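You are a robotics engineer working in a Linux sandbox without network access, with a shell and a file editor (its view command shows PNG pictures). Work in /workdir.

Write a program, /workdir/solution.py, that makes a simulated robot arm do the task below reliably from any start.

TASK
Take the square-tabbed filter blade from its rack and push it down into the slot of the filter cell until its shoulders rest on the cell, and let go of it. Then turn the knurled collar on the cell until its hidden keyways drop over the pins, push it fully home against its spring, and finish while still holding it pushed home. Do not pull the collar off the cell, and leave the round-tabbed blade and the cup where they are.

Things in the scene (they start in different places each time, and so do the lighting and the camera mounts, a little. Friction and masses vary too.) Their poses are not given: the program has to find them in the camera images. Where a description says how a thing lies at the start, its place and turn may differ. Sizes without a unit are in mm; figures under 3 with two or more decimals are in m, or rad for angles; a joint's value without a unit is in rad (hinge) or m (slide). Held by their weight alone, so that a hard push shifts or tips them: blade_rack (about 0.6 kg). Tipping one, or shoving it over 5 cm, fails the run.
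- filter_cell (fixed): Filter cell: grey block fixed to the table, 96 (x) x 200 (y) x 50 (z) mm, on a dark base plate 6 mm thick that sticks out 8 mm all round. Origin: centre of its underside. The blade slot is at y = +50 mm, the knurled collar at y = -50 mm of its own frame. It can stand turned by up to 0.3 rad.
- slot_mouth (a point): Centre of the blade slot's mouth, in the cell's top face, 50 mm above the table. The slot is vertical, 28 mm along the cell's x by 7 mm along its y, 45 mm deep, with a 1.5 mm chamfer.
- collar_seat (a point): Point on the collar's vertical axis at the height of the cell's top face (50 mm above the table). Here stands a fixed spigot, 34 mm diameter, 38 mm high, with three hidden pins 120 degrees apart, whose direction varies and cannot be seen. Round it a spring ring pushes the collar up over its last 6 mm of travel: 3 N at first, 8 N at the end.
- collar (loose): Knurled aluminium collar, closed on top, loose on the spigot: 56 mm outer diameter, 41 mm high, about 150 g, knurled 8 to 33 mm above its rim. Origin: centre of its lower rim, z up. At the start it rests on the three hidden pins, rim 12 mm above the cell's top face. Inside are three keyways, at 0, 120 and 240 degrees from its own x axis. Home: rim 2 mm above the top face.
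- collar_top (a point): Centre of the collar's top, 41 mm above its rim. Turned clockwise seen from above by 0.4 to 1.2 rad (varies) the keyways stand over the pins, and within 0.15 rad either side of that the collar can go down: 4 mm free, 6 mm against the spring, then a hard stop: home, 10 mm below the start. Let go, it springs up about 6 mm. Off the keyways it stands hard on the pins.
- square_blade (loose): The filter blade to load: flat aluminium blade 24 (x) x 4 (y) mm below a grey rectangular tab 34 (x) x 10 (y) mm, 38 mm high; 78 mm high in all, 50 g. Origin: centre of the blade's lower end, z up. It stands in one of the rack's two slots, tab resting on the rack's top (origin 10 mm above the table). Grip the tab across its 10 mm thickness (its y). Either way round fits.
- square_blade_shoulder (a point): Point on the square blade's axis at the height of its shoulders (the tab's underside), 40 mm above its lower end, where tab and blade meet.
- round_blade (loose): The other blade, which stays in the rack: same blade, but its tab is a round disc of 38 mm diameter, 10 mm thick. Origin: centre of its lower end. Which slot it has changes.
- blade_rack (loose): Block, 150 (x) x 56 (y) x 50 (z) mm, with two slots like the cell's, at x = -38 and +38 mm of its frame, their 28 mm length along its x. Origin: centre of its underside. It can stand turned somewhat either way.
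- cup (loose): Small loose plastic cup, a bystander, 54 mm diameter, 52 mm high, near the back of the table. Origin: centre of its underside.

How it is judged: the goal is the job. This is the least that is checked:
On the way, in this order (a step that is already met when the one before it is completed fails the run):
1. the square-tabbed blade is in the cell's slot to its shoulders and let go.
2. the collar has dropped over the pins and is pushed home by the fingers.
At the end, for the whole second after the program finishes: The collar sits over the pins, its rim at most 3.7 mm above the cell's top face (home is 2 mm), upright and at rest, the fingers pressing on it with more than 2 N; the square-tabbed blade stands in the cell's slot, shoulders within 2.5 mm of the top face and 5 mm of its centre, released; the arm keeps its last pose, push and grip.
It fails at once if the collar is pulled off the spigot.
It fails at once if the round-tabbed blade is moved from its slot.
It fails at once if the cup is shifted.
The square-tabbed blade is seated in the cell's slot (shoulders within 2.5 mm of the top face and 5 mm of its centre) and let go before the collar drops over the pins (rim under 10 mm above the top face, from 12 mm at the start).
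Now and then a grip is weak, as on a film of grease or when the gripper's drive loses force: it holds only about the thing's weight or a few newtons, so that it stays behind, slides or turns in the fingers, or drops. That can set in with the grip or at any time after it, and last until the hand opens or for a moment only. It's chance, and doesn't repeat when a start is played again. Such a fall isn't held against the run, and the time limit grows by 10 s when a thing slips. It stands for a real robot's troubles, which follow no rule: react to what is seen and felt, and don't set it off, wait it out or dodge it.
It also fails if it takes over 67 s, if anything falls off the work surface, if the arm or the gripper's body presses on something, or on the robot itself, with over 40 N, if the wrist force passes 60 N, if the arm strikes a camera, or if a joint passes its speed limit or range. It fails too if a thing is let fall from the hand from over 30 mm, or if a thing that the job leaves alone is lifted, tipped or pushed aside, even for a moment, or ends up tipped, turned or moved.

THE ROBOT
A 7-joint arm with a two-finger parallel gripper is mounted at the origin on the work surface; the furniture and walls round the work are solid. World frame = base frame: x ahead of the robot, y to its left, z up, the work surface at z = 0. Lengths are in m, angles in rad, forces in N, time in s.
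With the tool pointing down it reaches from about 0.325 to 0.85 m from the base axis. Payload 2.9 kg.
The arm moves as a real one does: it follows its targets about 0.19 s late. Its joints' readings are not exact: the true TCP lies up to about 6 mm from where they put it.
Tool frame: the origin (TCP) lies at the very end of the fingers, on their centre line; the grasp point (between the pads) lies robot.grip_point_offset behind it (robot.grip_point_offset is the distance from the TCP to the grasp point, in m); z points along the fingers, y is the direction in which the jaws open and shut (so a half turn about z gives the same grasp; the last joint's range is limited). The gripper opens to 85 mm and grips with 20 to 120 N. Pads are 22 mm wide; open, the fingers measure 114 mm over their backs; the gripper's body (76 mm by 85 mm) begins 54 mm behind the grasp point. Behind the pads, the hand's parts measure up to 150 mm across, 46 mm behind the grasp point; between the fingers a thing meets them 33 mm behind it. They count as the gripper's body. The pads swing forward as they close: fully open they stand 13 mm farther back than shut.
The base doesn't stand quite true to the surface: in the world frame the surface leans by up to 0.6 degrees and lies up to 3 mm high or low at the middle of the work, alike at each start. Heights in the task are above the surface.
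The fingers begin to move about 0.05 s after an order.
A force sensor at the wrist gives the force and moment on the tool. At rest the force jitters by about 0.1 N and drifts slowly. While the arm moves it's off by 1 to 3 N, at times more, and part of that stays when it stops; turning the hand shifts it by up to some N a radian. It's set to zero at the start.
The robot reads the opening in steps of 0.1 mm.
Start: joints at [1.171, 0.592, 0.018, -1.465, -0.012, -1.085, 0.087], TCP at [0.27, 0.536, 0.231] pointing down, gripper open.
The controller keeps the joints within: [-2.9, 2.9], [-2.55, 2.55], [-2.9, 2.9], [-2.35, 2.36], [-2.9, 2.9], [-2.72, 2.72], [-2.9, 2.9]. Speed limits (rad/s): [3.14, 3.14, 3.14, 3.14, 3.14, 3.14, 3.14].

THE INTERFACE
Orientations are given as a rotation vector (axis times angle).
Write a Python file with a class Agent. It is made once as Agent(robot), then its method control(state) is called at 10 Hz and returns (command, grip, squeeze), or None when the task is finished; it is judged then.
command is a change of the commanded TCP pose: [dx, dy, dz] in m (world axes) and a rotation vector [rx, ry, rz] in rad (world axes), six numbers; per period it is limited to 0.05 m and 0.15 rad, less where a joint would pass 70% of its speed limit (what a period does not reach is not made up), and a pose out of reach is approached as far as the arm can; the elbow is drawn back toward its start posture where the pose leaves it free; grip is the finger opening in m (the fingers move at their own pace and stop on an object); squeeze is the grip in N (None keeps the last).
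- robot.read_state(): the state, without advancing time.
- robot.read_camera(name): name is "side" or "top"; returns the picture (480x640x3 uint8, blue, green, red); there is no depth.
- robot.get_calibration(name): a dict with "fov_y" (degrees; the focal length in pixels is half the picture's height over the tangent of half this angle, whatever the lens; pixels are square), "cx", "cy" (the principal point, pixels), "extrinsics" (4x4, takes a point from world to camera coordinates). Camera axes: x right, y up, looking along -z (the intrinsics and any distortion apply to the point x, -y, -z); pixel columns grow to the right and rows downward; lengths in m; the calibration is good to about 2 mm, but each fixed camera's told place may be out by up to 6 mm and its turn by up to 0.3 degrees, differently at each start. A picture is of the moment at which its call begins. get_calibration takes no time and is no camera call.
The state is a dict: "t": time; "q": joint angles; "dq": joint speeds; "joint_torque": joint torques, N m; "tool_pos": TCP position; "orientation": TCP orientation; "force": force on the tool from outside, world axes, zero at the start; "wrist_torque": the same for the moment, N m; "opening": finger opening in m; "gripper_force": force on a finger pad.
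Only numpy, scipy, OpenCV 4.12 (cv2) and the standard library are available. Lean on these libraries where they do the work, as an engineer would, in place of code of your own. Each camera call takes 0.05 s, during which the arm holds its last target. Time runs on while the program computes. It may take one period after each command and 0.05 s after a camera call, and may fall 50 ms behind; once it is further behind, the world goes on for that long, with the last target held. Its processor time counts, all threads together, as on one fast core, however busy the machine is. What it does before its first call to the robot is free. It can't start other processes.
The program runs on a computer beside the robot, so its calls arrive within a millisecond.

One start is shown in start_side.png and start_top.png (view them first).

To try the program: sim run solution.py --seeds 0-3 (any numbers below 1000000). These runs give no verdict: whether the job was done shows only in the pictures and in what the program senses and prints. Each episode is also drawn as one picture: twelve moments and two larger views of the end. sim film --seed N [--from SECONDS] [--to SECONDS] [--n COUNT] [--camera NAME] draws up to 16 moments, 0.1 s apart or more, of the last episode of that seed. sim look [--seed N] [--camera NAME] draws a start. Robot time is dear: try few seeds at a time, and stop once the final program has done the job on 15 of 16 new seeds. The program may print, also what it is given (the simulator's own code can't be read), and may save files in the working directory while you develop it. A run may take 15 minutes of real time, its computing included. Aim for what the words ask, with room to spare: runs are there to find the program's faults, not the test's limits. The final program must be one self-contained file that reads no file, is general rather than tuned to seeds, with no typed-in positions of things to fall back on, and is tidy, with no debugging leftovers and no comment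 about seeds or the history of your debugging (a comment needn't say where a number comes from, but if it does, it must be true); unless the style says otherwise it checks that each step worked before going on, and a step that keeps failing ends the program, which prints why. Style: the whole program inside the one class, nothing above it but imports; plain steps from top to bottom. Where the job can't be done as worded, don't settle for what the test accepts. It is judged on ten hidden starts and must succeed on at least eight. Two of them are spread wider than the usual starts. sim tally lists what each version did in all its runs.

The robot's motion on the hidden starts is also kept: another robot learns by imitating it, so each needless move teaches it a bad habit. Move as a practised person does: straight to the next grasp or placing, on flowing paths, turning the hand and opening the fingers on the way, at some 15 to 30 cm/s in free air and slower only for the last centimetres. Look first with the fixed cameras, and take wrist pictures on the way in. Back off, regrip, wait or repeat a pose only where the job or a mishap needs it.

View /workdir/start_side.png

View /workdir/start_top.png

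```bash
cd /workdir; ls -la; sim --help; sim run --help; sim look --help; sim film --help; nproc; python3 -V
```

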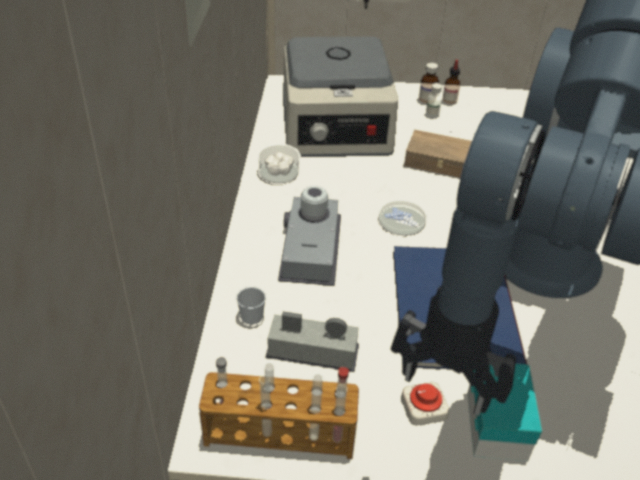

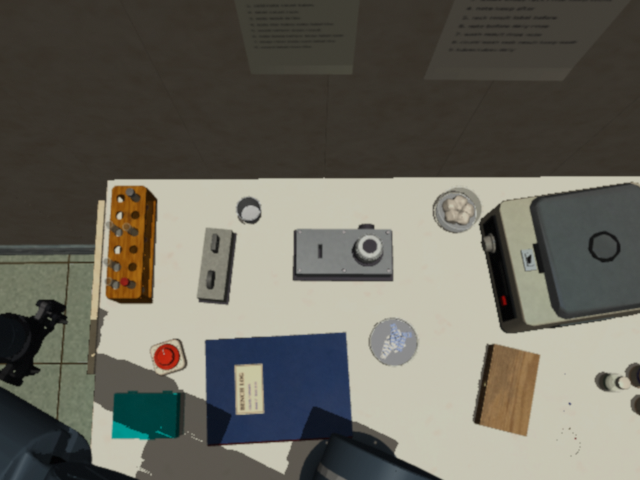

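```text
total 728
drwxr-xr-x  3 agent agent   4096 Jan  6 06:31 .
drwxr-xr-x 23 root  root    4096 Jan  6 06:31 ..
drwxr-xr-x  2 agent agent   4096 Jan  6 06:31 pics
-rw-r--r--  1 agent agent 422174 Jan  1  1970 start_side.png
-rw-r--r--  1 agent agent 306959 Jan  1  1970 start_top.png
usage: sim [-h] {run,look,film,tally} ...

positional arguments:
  {run,look,film,tally}

options:
  -h, --help            show this help message and exit
usage: sim run [-h] [--seeds SEEDS] [--film] program

positional arguments:
  program

options:
  -h, --help     show this help message and exit
  --seeds SEEDS
  --film
usage: sim look [-h] [--seed SEED] [--camera CAMERA]

options:
  -h, --help       show this help message and exit
  --seed SEED
  --camera CAMERA
usage: sim film [-h] [--seed SEED] [--from START] [--to STOP] [--n N]
                [--camera CAMERA]

options:
  -h, --help       show this help message and exit
  --seed SEED
  --from START
  --to STOP
  --n N
  --camera CAMERA
4
Python 3.13.15
```

```bash
cd /workdir; mkdir -p dev data; cat > dev/grab.py <<'E'
import numpy as np, cv2, pickle, time, os
class Agent:
    def __init__(s, robot):
        s.r=robot
        d={'st':robot.read_state(),'gpo':robot.grip_point_offset}
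        for n in ('side','top'):
            d[n]=[robot.read_camera(n) for _ in range(3)]
            d[n+'_cal']=robot.get_calibration(n)
        k=len(os.listdir('/workdir/data'))
        pickle.dump(d,open('/workdir/data/g%03d.pkl'%k,'wb'))
        np.set_printoptions(precision=4,suppress=True)
        if k==0: print(d['st'],d['gpo'],d['side_cal'],d['top_cal'],[a for a in dir(robot) if a[0]!='_'])
    def control(s,st): return None
E
time sim run dev/grab.py --seeds 0-0; ls data pics
```

```text
seed 0: ran (1.6 s)
  peaks (forces smoothed over 0.04 s; joint_speed as a share of its limit): {'wrist_N': 0.14, 'joint_speed': 0.0}
  printed:
    {'t': 0.0, 'q': array([ 1.1705,  0.592 ,  0.0199, -1.4651, -0.0105, -1.0849,  0.0872]), 'dq': array([-0.0053, -0.0008, -0.0038,  0.0011, -0.0005,  0.0008,  0.0001]), 'joint_torque': array([   0.8112, -126.6752,   -6.7834,   39.8378,   -1.7644,   -0.0071,
              0.0088]), 'tool_pos': array([0.269 , 0.5363, 0.2309]), 'orientation': array([-2.6734, -1.6477,  0.0021]), 'force': array([0., 0., 0.]), 'wrist_torque': array([-0.0026, -0.0017, -0.0039]), 'gripper_force': 0.0, 'opening': 0.08542799999999999} 0.0187 {'fov_y': 37.48987437335984, 'cx': 300.93321350233776, 'cy': 242.01007566122254, 'extrinsics': array([[-0.9977, -0.0657, -0.0193,  0.4799],
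           [ 0.0276, -0.6435,  0.765 , -0.0448],
           [-0.0627,  0.7626,  0.6438, -1.4011],
           [ 0.    ,  0.    ,  0.    ,  1.    ]])} {'fov_y': 41.04396538584855, 'cx': 314.01974203853905, 'cy': 243.01149963641373, 'extrinsics': array([[ 0.0026, -1.    ,  0.0022,  0.0854],
           [ 0.9795,  0.0029,  0.2015, -0.5039],
           [-0.2015,  0.0017,  0.9795, -1.3039],
           [ 0.    ,  0.    ,  0.    ,  1.    ]])} ['IKError', 'get_calibration', 'grip_point_offset', 'read_camera', 'read_state']
1 run
data:
g000.pkl

pics:

real	0m12.303s
user	0m0.040s
sys	0m0.000s
```

```bash
cd /workdir; sim look --seed 1; time sim run dev/grab.py --seeds 1-11 | grep seed; ls data pics; sim tally
```

```text
picture: /workdir/pics/look_1.png
seed 1: ran (1.6 s)
seed 2: ran (1.6 s)
seed 3: ran (1.6 s)
seed 4: ran (1.6 s)
seed 5: ran (1.6 s)
seed 6: ran (1.6 s)
seed 7: ran (1.6 s)
seed 8: ran (1.6 s)
seed 9: ran (1.6 s)
seed 10: ran (1.6 s)
seed 11: ran (1.6 s)
data:
g000.pkl
g001.pkl
g002.pkl
g003.pkl
g004.pkl
g005.pkl
g006.pkl
g007.pkl
g008.pkl
g009.pkl
g010.pkl
g011.pkl

pics:
look_1.png
version 1, dev/grab.py: 12 runs, on seeds 0-11; peak wrist force 0 N, highest fall 0 mm, largest shift of a thing to be left alone 0 mm
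The program as it stands hasn't run.

real	0m38.526s
user	0m0.039s
sys	0m0.008s
```

```bash
cd /workdir; cat > dev/m.py <<'E'
import pickle,glob,cv2,numpy as np
D=[pickle.load(open(f,'rb')) for f in sorted(glob.glob('data/g*.pkl'))]
for n in ('top','side'):
    im=np.vstack([np.hstack([D[3*r+c][n][0] for c in range(3)]) for r in range(4)])
    cv2.imwrite(f'pics/all_{n}.png',im)
np.set_printoptions(precision=3,suppress=True)
for d in D:
    for n in ('top','side'):
        c=d[n+'_cal'];print(n,np.linalg.inv(c['extrinsics'])[:3,3],round(c['fov_y'],2),round(c['cx'],1),round(c['cy'],1),np.std(d[n][0].astype(float)-d[n][1])/1.41,end=' | ')
    print(d['st']['tool_pos'])
E
python3 dev/m.py
```

View /workdir/pics/all_top.png

View /workdir/pics/all_side.png

```text
top [0.231 0.089 1.379] 41.04 314.0 243.0 0.683551484759779 | side [0.392 1.071 0.946] 37.49 300.9 242.0 1.5417338908939076 | [0.269 0.536 0.231]
top [0.23  0.078 1.374] 41.04 314.0 243.0 0.6045470187539349 | side [0.409 1.076 0.969] 37.49 300.9 242.0 1.5135104755240636 | [0.269 0.536 0.231]
top [0.216 0.071 1.403] 41.04 314.0 243.0 0.6809495384444281 | side [0.415 1.071 0.964] 37.49 300.9 242.0 1.4883822178009383 | [0.269 0.536 0.231]
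top [0.232 0.07  1.398] 41.04 314.0 243.0 0.6971568001932472 | side [0.392 1.069 0.961] 37.49 300.9 242.0 1.6337488499333037 | [0.269 0.536 0.231]
top [0.233 0.077 1.371] 41.04 314.0 243.0 0.5885073211967617 | side [0.398 1.078 0.969] 37.49 300.9 242.0 1.5445878270247386 | [0.269 0.536 0.231]
top [0.207 0.077 1.4  ] 41.04 314.0 243.0 0.6457076337011313 | side [0.421 1.066 0.955] 37.49 300.9 242.0 1.6352444796541137 | [0.269 0.536 0.231]
top [0.215 0.058 1.401] 41.04 314.0 243.0 0.5822749499890706 | side [0.395 1.066 0.97 ] 37.49 300.9 242.0 1.5859658356189161 | [0.269 0.536 0.231]
top [0.232 0.087 1.371] 41.04 314.0 243.0 0.6466391322865433 | side [0.394 1.052 0.94 ] 37.49 300.9 242.0 1.5838337601543049 | [0.269 0.536 0.231]
top [0.206 0.083 1.392] 41.04 314.0 243.0 0.6406094165951114 | side [0.42  1.079 0.963] 37.49 300.9 242.0 1.4797257692097534 | [0.269 0.536 0.231]
top [0.204 0.072 1.398] 41.04 314.0 243.0 0.6327672579066623 | side [0.411 1.052 0.953] 37.49 300.9 242.0 1.4675337136025528 | [0.269 0.536 0.231]
top [0.219 0.073 1.404] 41.04 314.0 243.0 0.6026797841762513 | side [0.407 1.092 0.946] 37.49 300.9 242.0 1.4489490020062155 | [0.269 0.536 0.231]
top [0.208 0.075 1.372] 41.04 314.0 243.0 0.6069049685401404 | side [0.397 1.069 0.951] 37.49 300.9 242.0 1.4697655161504868 | [0.269 0.536 0.231]
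```

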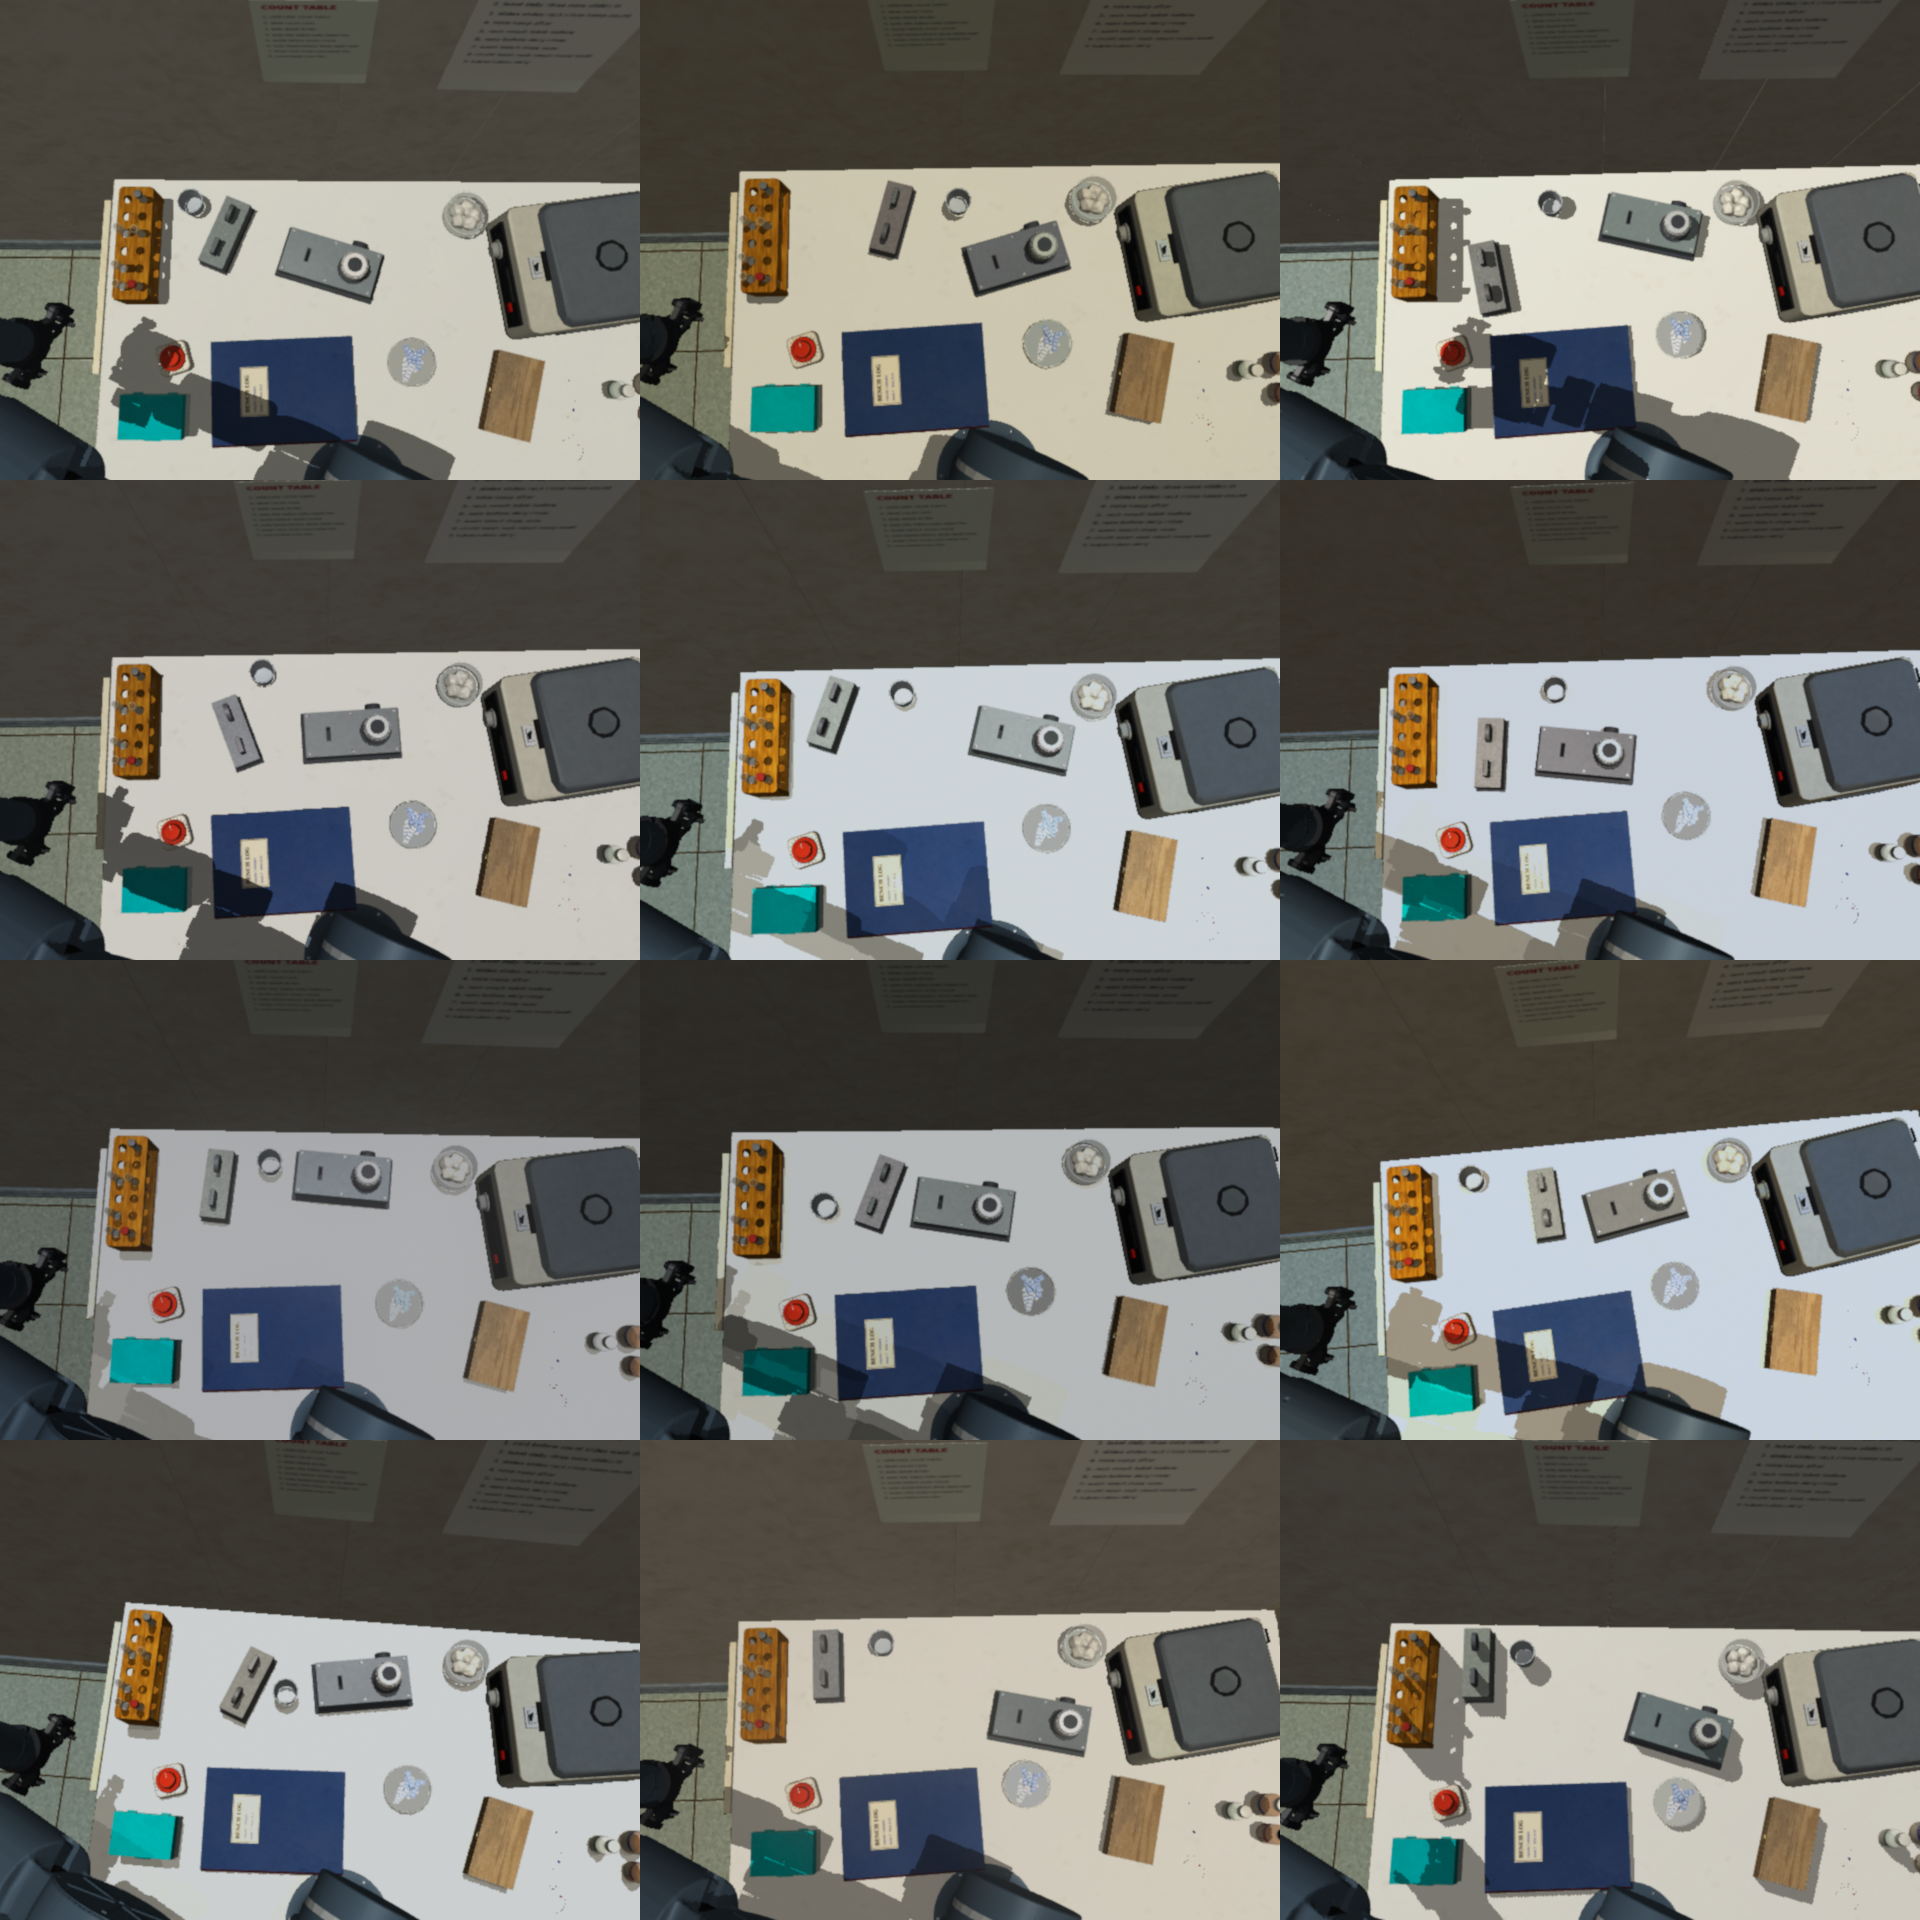

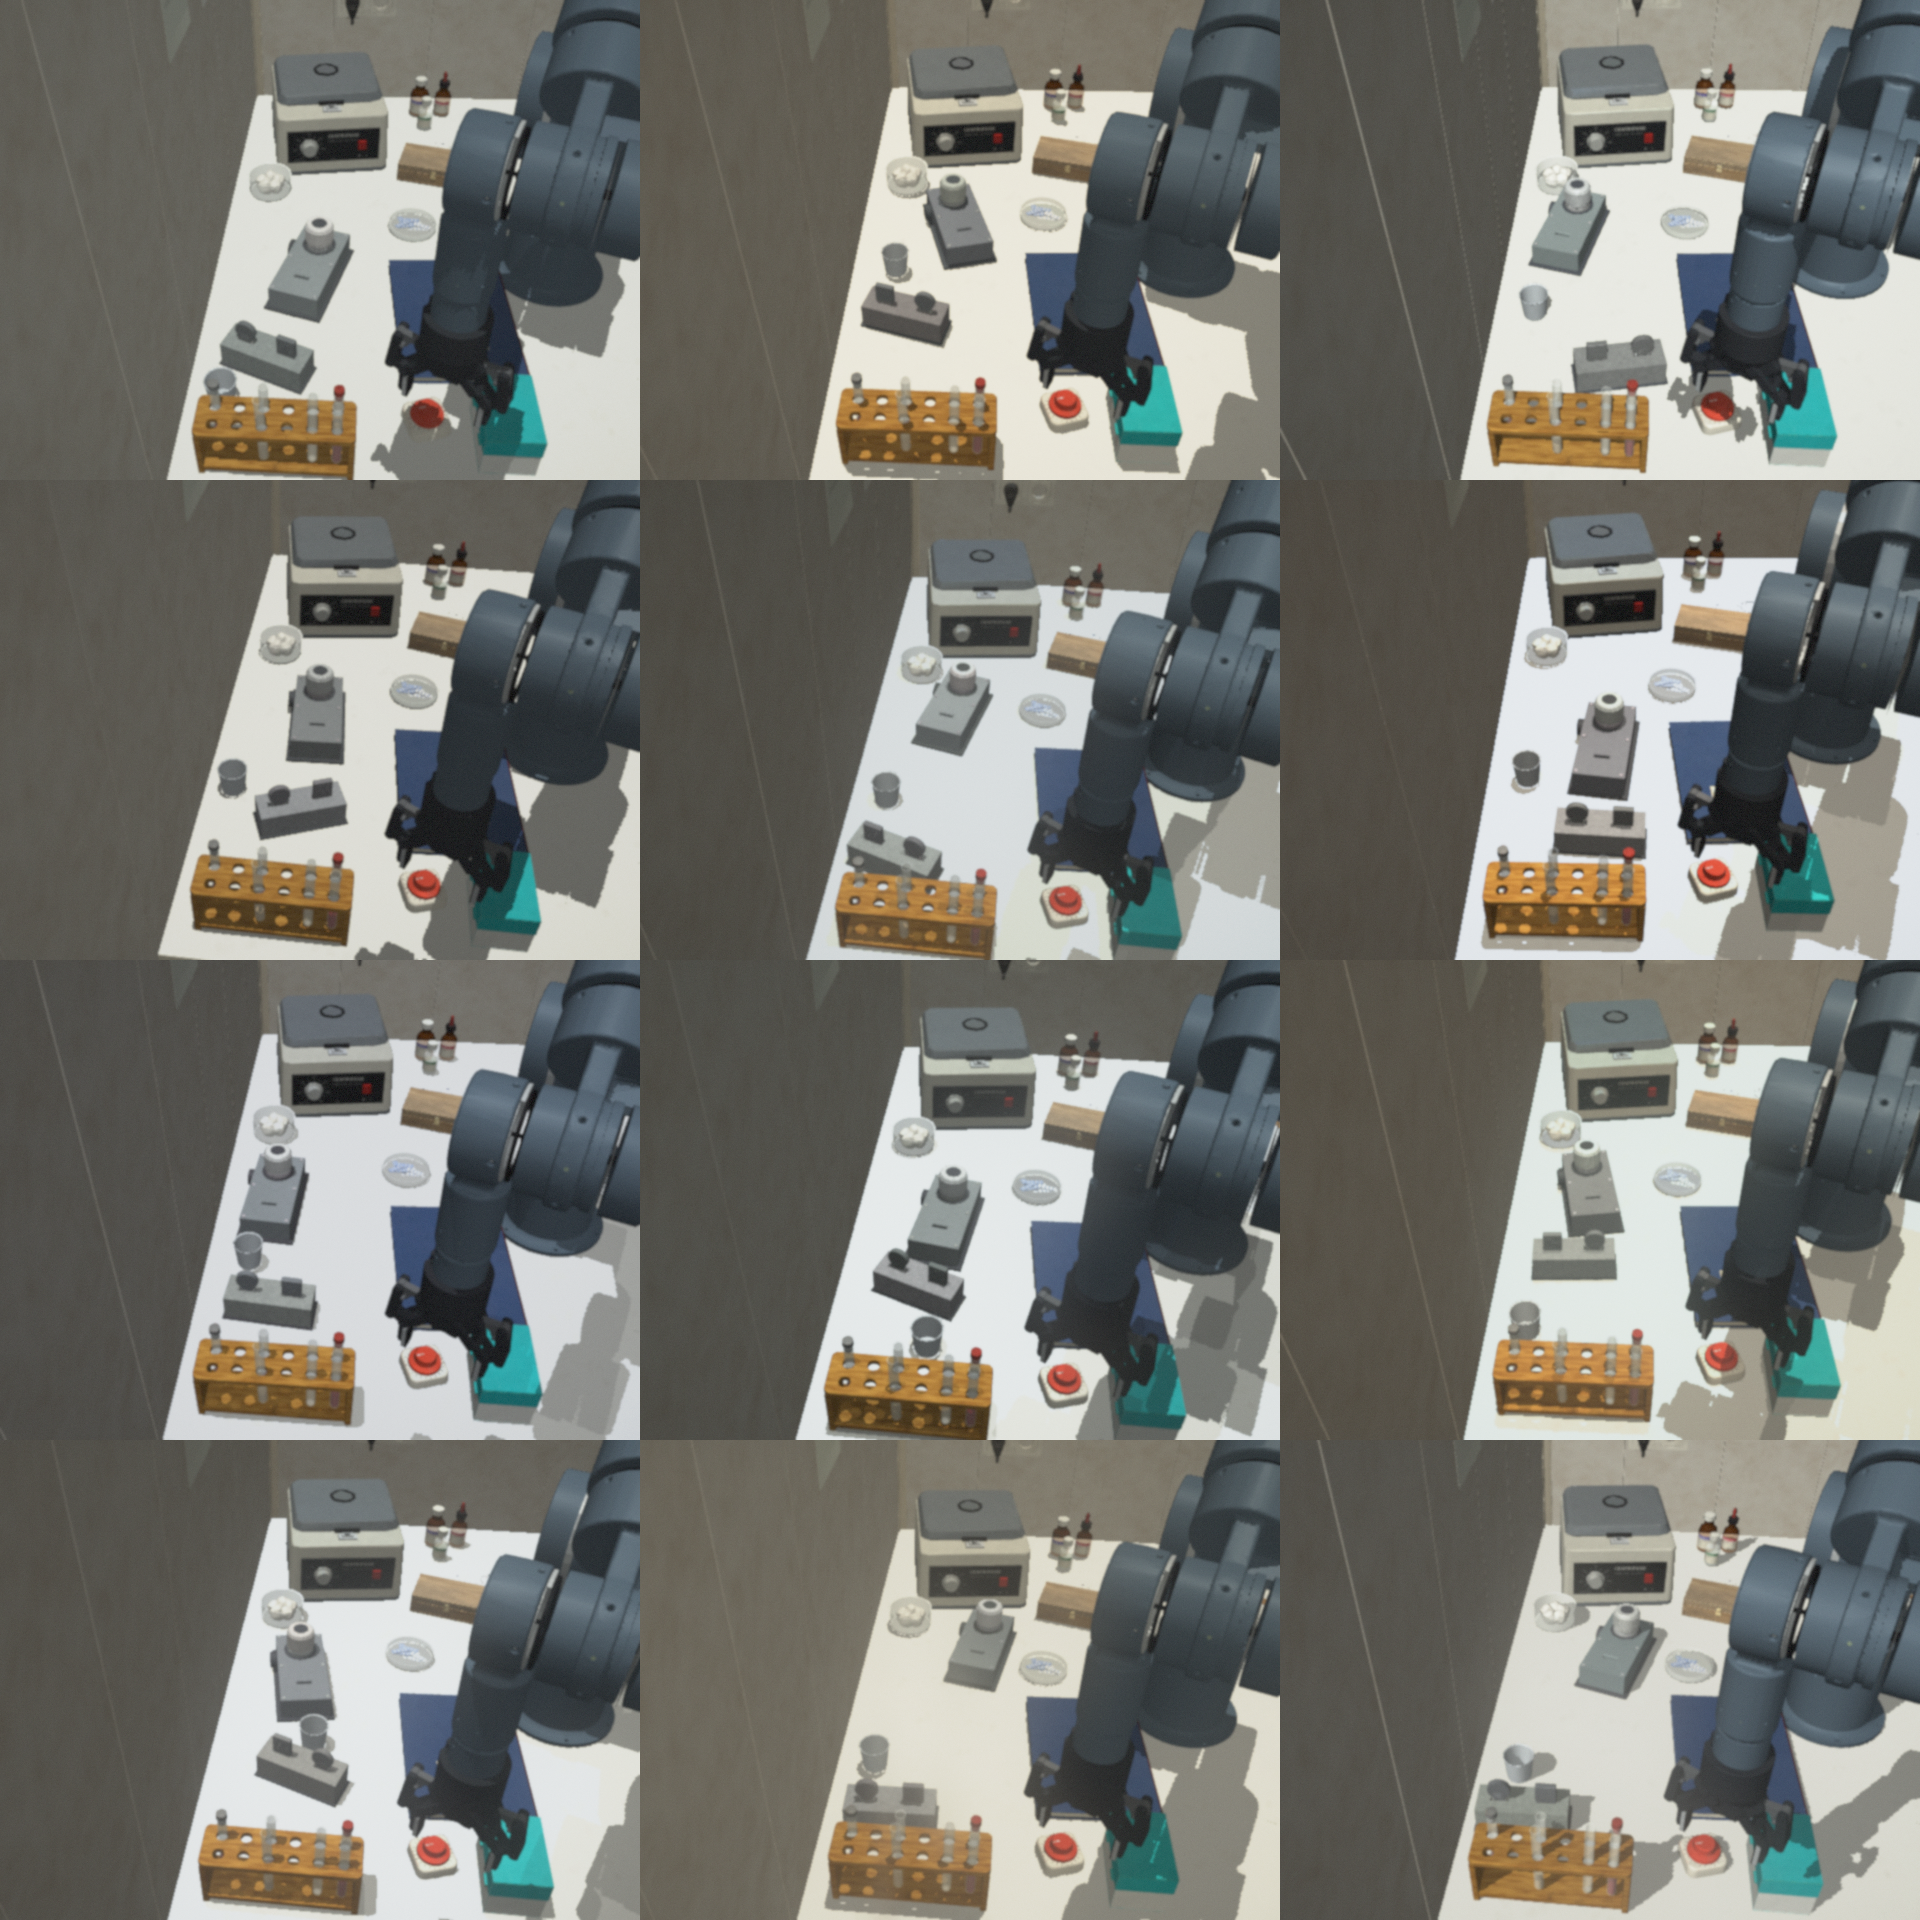

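```bash
cd /workdir; cat > dev/m2.py <<'E'
import pickle,glob,cv2,numpy as np
D=[pickle.load(open(f,'rb')) for f in sorted(glob.glob('data/g*.pkl'))]
z=lambda im:cv2.resize(im,None,fx=5,fy=5,interpolation=cv2.INTER_CUBIC)
a=np.vstack([z(np.mean(D[k]['top'],0).astype('uint8')[175:325,110:450]) for k in (0,2,11)])
cv2.imwrite('pics/z_top.png',a)
a=np.hstack([z(np.mean(D[k]['side'],0).astype('uint8')[165:415,185:385]) for k in (0,2)])
cv2.imwrite('pics/z_side.png',a)
E
python3 dev/m2.py
```

View /workdir/pics/z_top.png

View /workdir/pics/z_side.png

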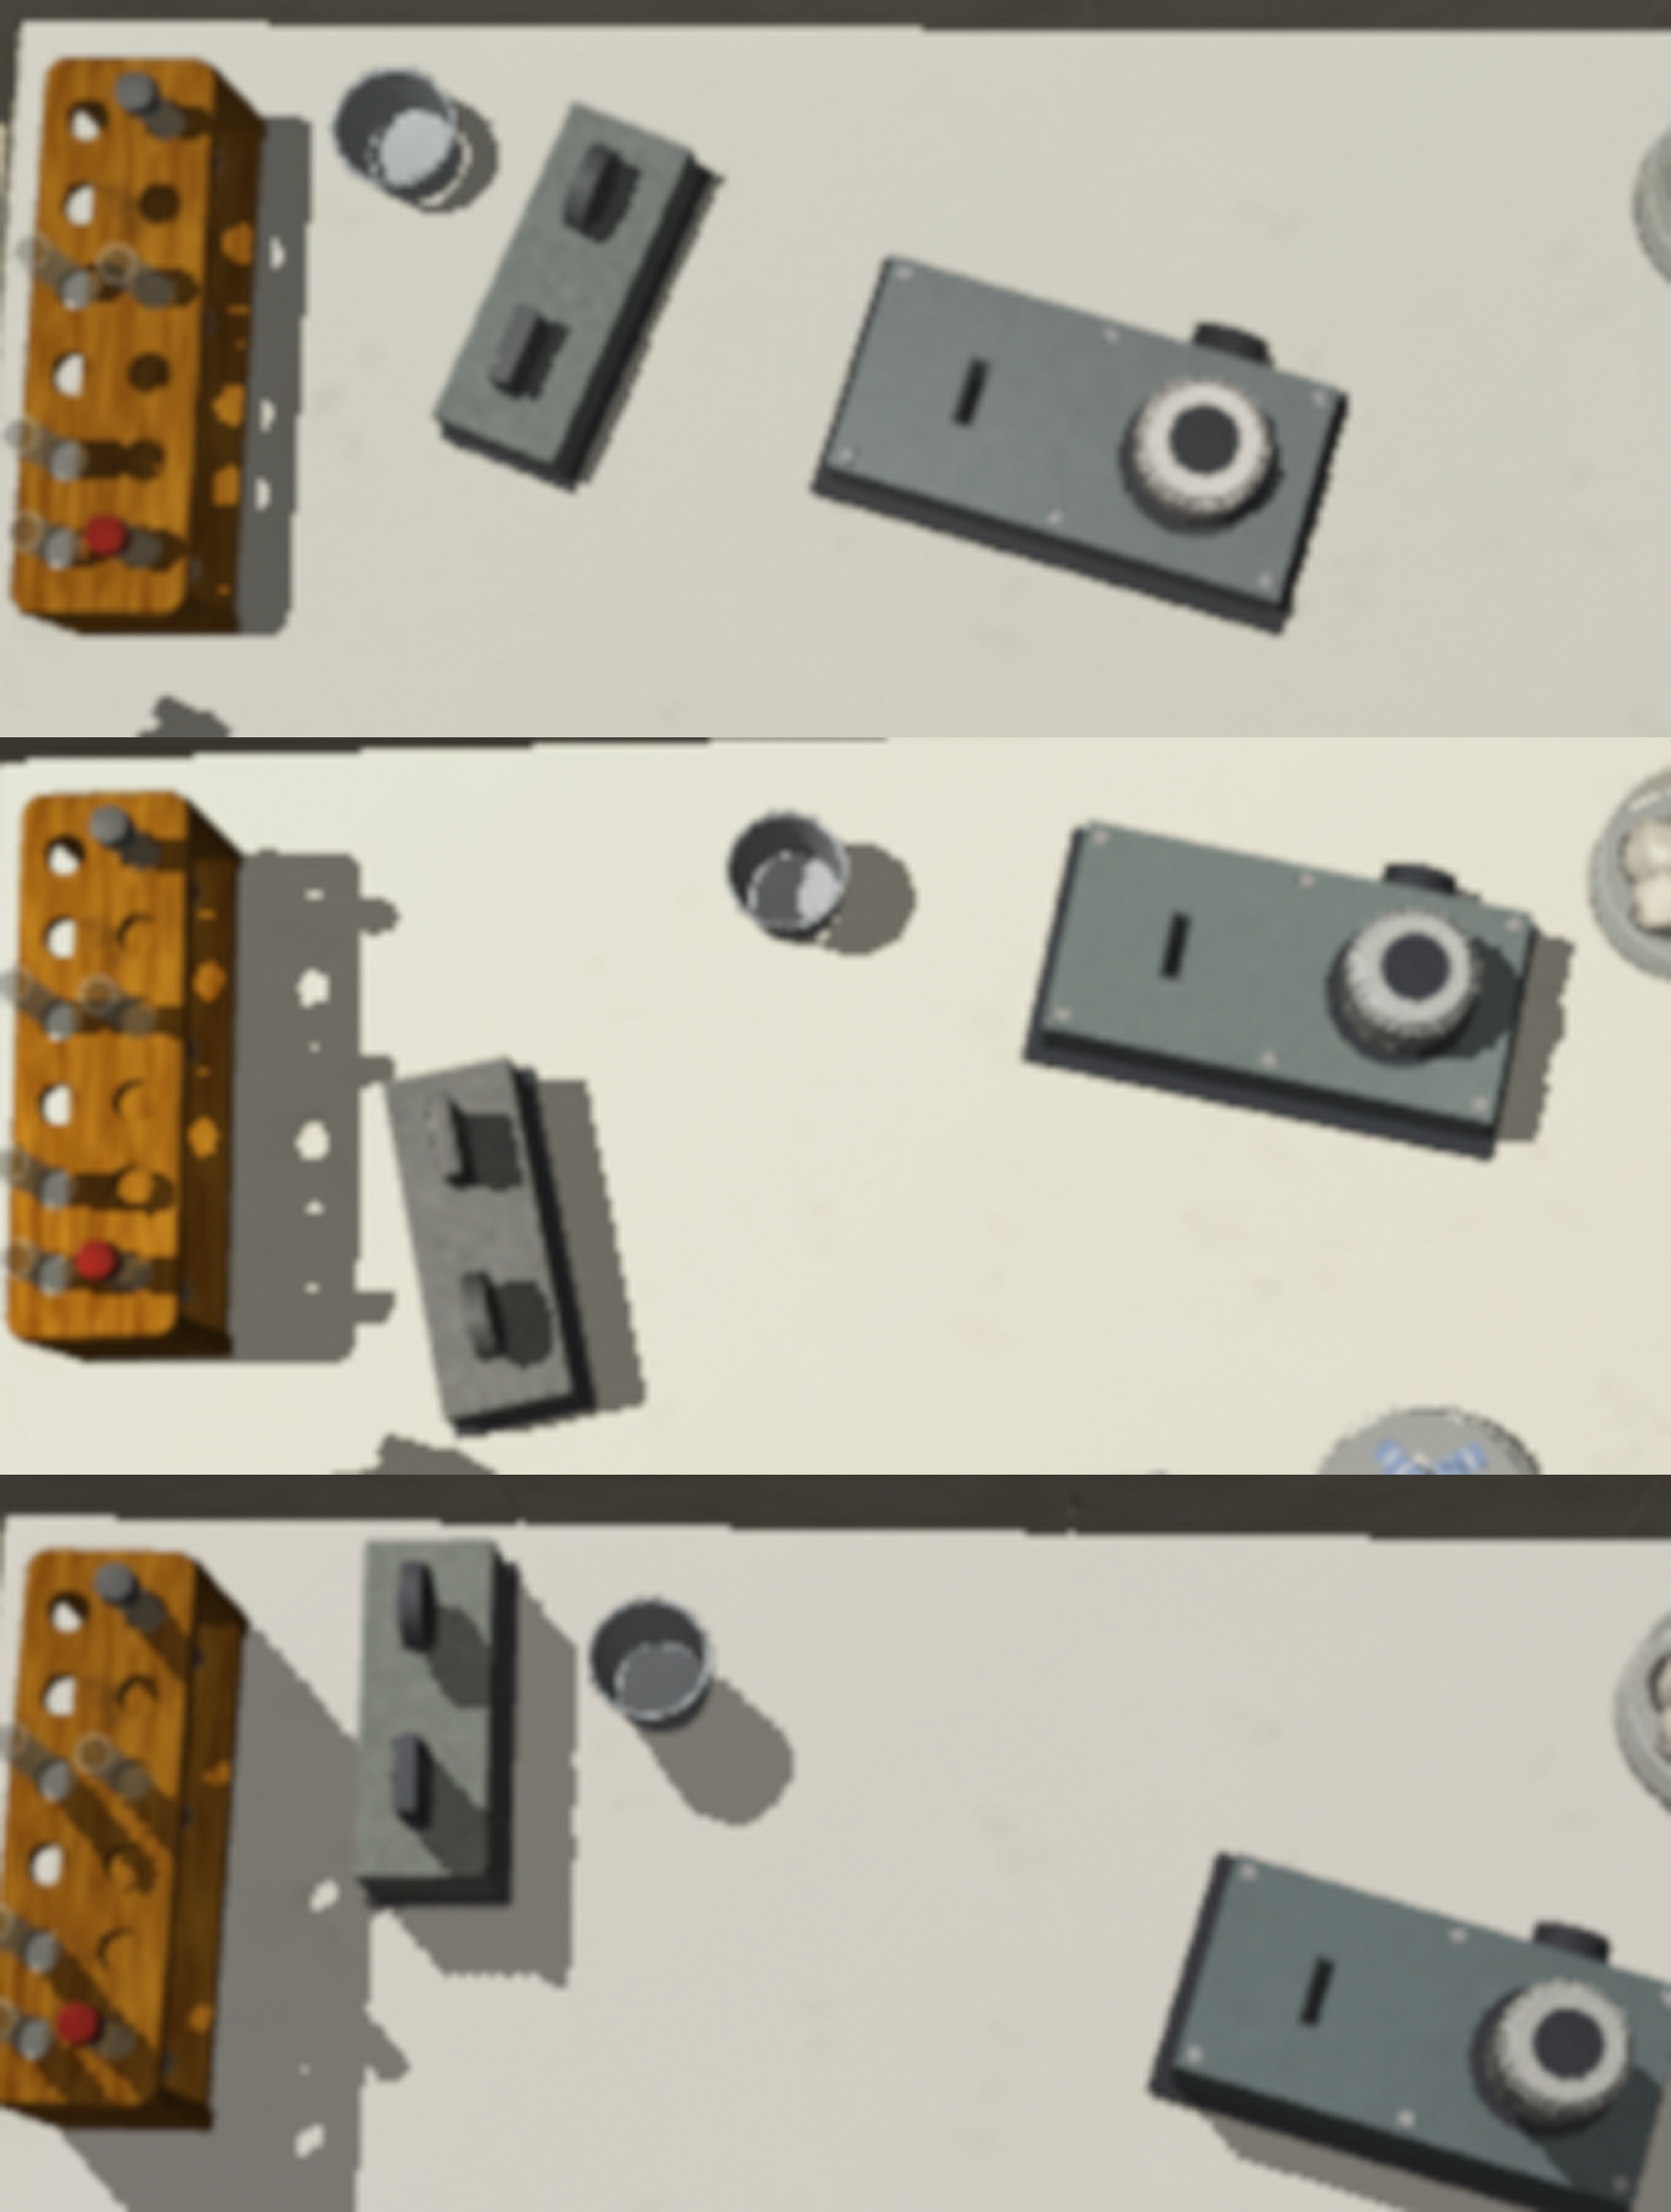

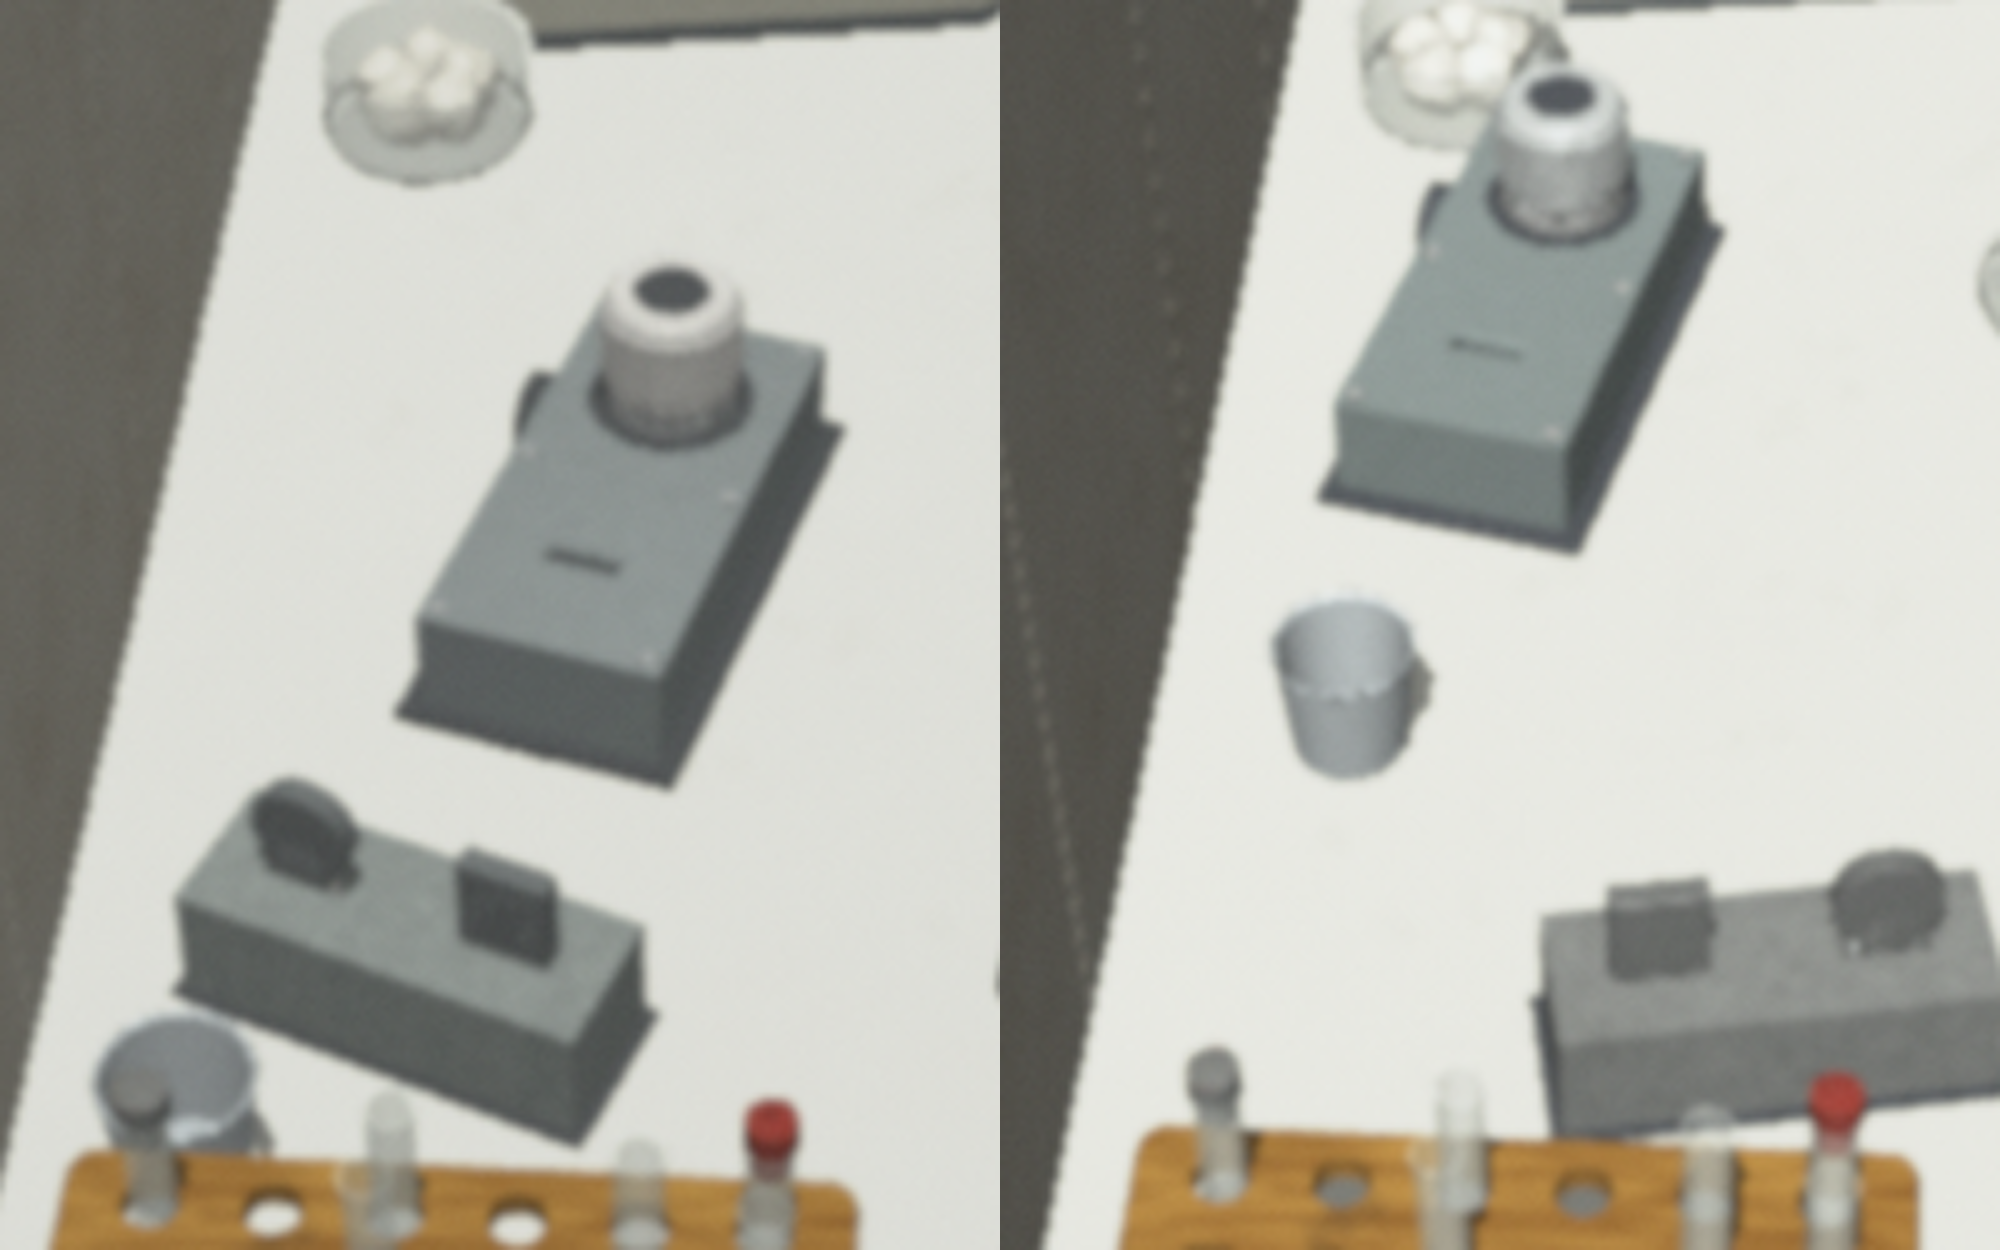

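```bash
cd /workdir; cat > dev/m3.py <<'E'
import pickle,glob,cv2,numpy as np
np.set_printoptions(precision=4,suppress=True,linewidth=150)
D=[pickle.load(open(f,'rb')) for f in sorted(glob.glob('data/g*.pkl'))]
for d in D:
    g=np.mean(d['top'],0).mean(2)
    pts=[]
    for u in range(180,430,2):
        col=g[130:200,u]; dd=np.diff(col); k=dd.argmax(); w=dd[k-2:k+3]
        if len(w)==5: pts.append((u,130+k+.5+(w*np.arange(-2,3)).sum()/w.sum()))
    pts=np.array(pts); c=np.polyfit((pts[:,0]-305)/125,pts[:,1],2)
    g=np.mean(d['side'],0).mean(2);p2=[]
    for v in range(110,470,2):
        col=g[v,140:300]; dd=np.diff(col); k=np.argmax(dd>15);k+=dd[k:k+3].argmax(); w=dd[k-2:k+3]
        if len(w)==5:p2.append((v,140+k+.5+(w*np.arange(-2,3)).sum()/w.sum()))
    p2=np.array(p2); c2=np.polyfit((p2[:,0]-290)/180,p2[:,1],2)
    def bp(n,uv):
        c=d[n+'_cal'];T=np.linalg.inv(c['extrinsics']);f=240/np.tan(np.radians(c['fov_y']/2))
        r=T[:3,:3]@np.array([(uv[0]-c['cx'])/f,-(uv[1]-c['cy'])/f,-1]);return (T[:3,3]-r*T[2,3]/r[2])[:2]
    print(c[0].round(2),c2[0].round(2),bp('top',(305,c[2])),bp('side',(c2[2],290)),d['st']['q'],d['st']['tool_pos'])
E
python3 dev/m3.py
```

```text
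-0.09 -0.04 [0.6574 0.1073] [0.649 0.102] [ 1.1705  0.592   0.0199 -1.4651 -0.0105 -1.0849  0.0872] [0.269  0.5363 0.2309]
-0.05 -0.07 [0.6487 0.0861] [0.6522 0.1061] [ 1.1705  0.592   0.0199 -1.4651 -0.0105 -1.0849  0.0872] [0.269  0.5363 0.2309]
-0.04 0.11 [0.6596 0.0909] [0.6619 0.1186] [ 1.1705  0.592   0.0199 -1.4651 -0.0105 -1.0849  0.0872] [0.269  0.5363 0.2309]
-0.07 0.02 [0.6538 0.093 ] [0.6549 0.1419] [ 1.1705  0.592   0.0199 -1.4651 -0.0105 -1.0849  0.0872] [0.269  0.5363 0.2309]
-0.02 -0.06 [0.6462 0.0798] [0.6532 0.0996] [ 1.1705  0.592   0.0199 -1.4651 -0.0105 -1.0849  0.0872] [0.269  0.5363 0.2309]
-0.05 -0.02 [0.6515 0.0859] [0.654  0.1293] [ 1.1705  0.592   0.0199 -1.4651 -0.0105 -1.0849  0.0872] [0.269  0.5363 0.2309]
0.04 -0.02 [0.6548 0.0898] [0.6548 0.1416] [ 1.1705  0.592   0.0199 -1.4651 -0.0105 -1.0849  0.0872] [0.269  0.5363 0.2309]
-0.07 -0.05 [0.6561 0.0672] [0.6553 0.1098] [ 1.1705  0.592   0.0199 -1.4651 -0.0105 -1.0849  0.0872] [0.269  0.5363 0.2309]
-0.13 -0.07 [0.653  0.0684] [0.6523 0.116 ] [ 1.1705  0.592   0.0199 -1.4651 -0.0105 -1.0849  0.0872] [0.269  0.5363 0.2309]
-0.09 -0.07 [0.661  0.1242] [0.6539 0.1435] [ 1.1705  0.592   0.0199 -1.4651 -0.0105 -1.0849  0.0872] [0.269  0.5363 0.2309]
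-0.17 -0.04 [0.653  0.0689] [0.6528 0.1305] [ 1.1705  0.592   0.0199 -1.4651 -0.0105 -1.0849  0.0872] [0.269  0.5363 0.2309]
-0.19 -0.07 [0.6448 0.0993] [0.6636 0.1214] [ 1.1705  0.592   0.0199 -1.4651 -0.0105 -1.0849  0.0872] [0.269  0.5363 0.2309]
```

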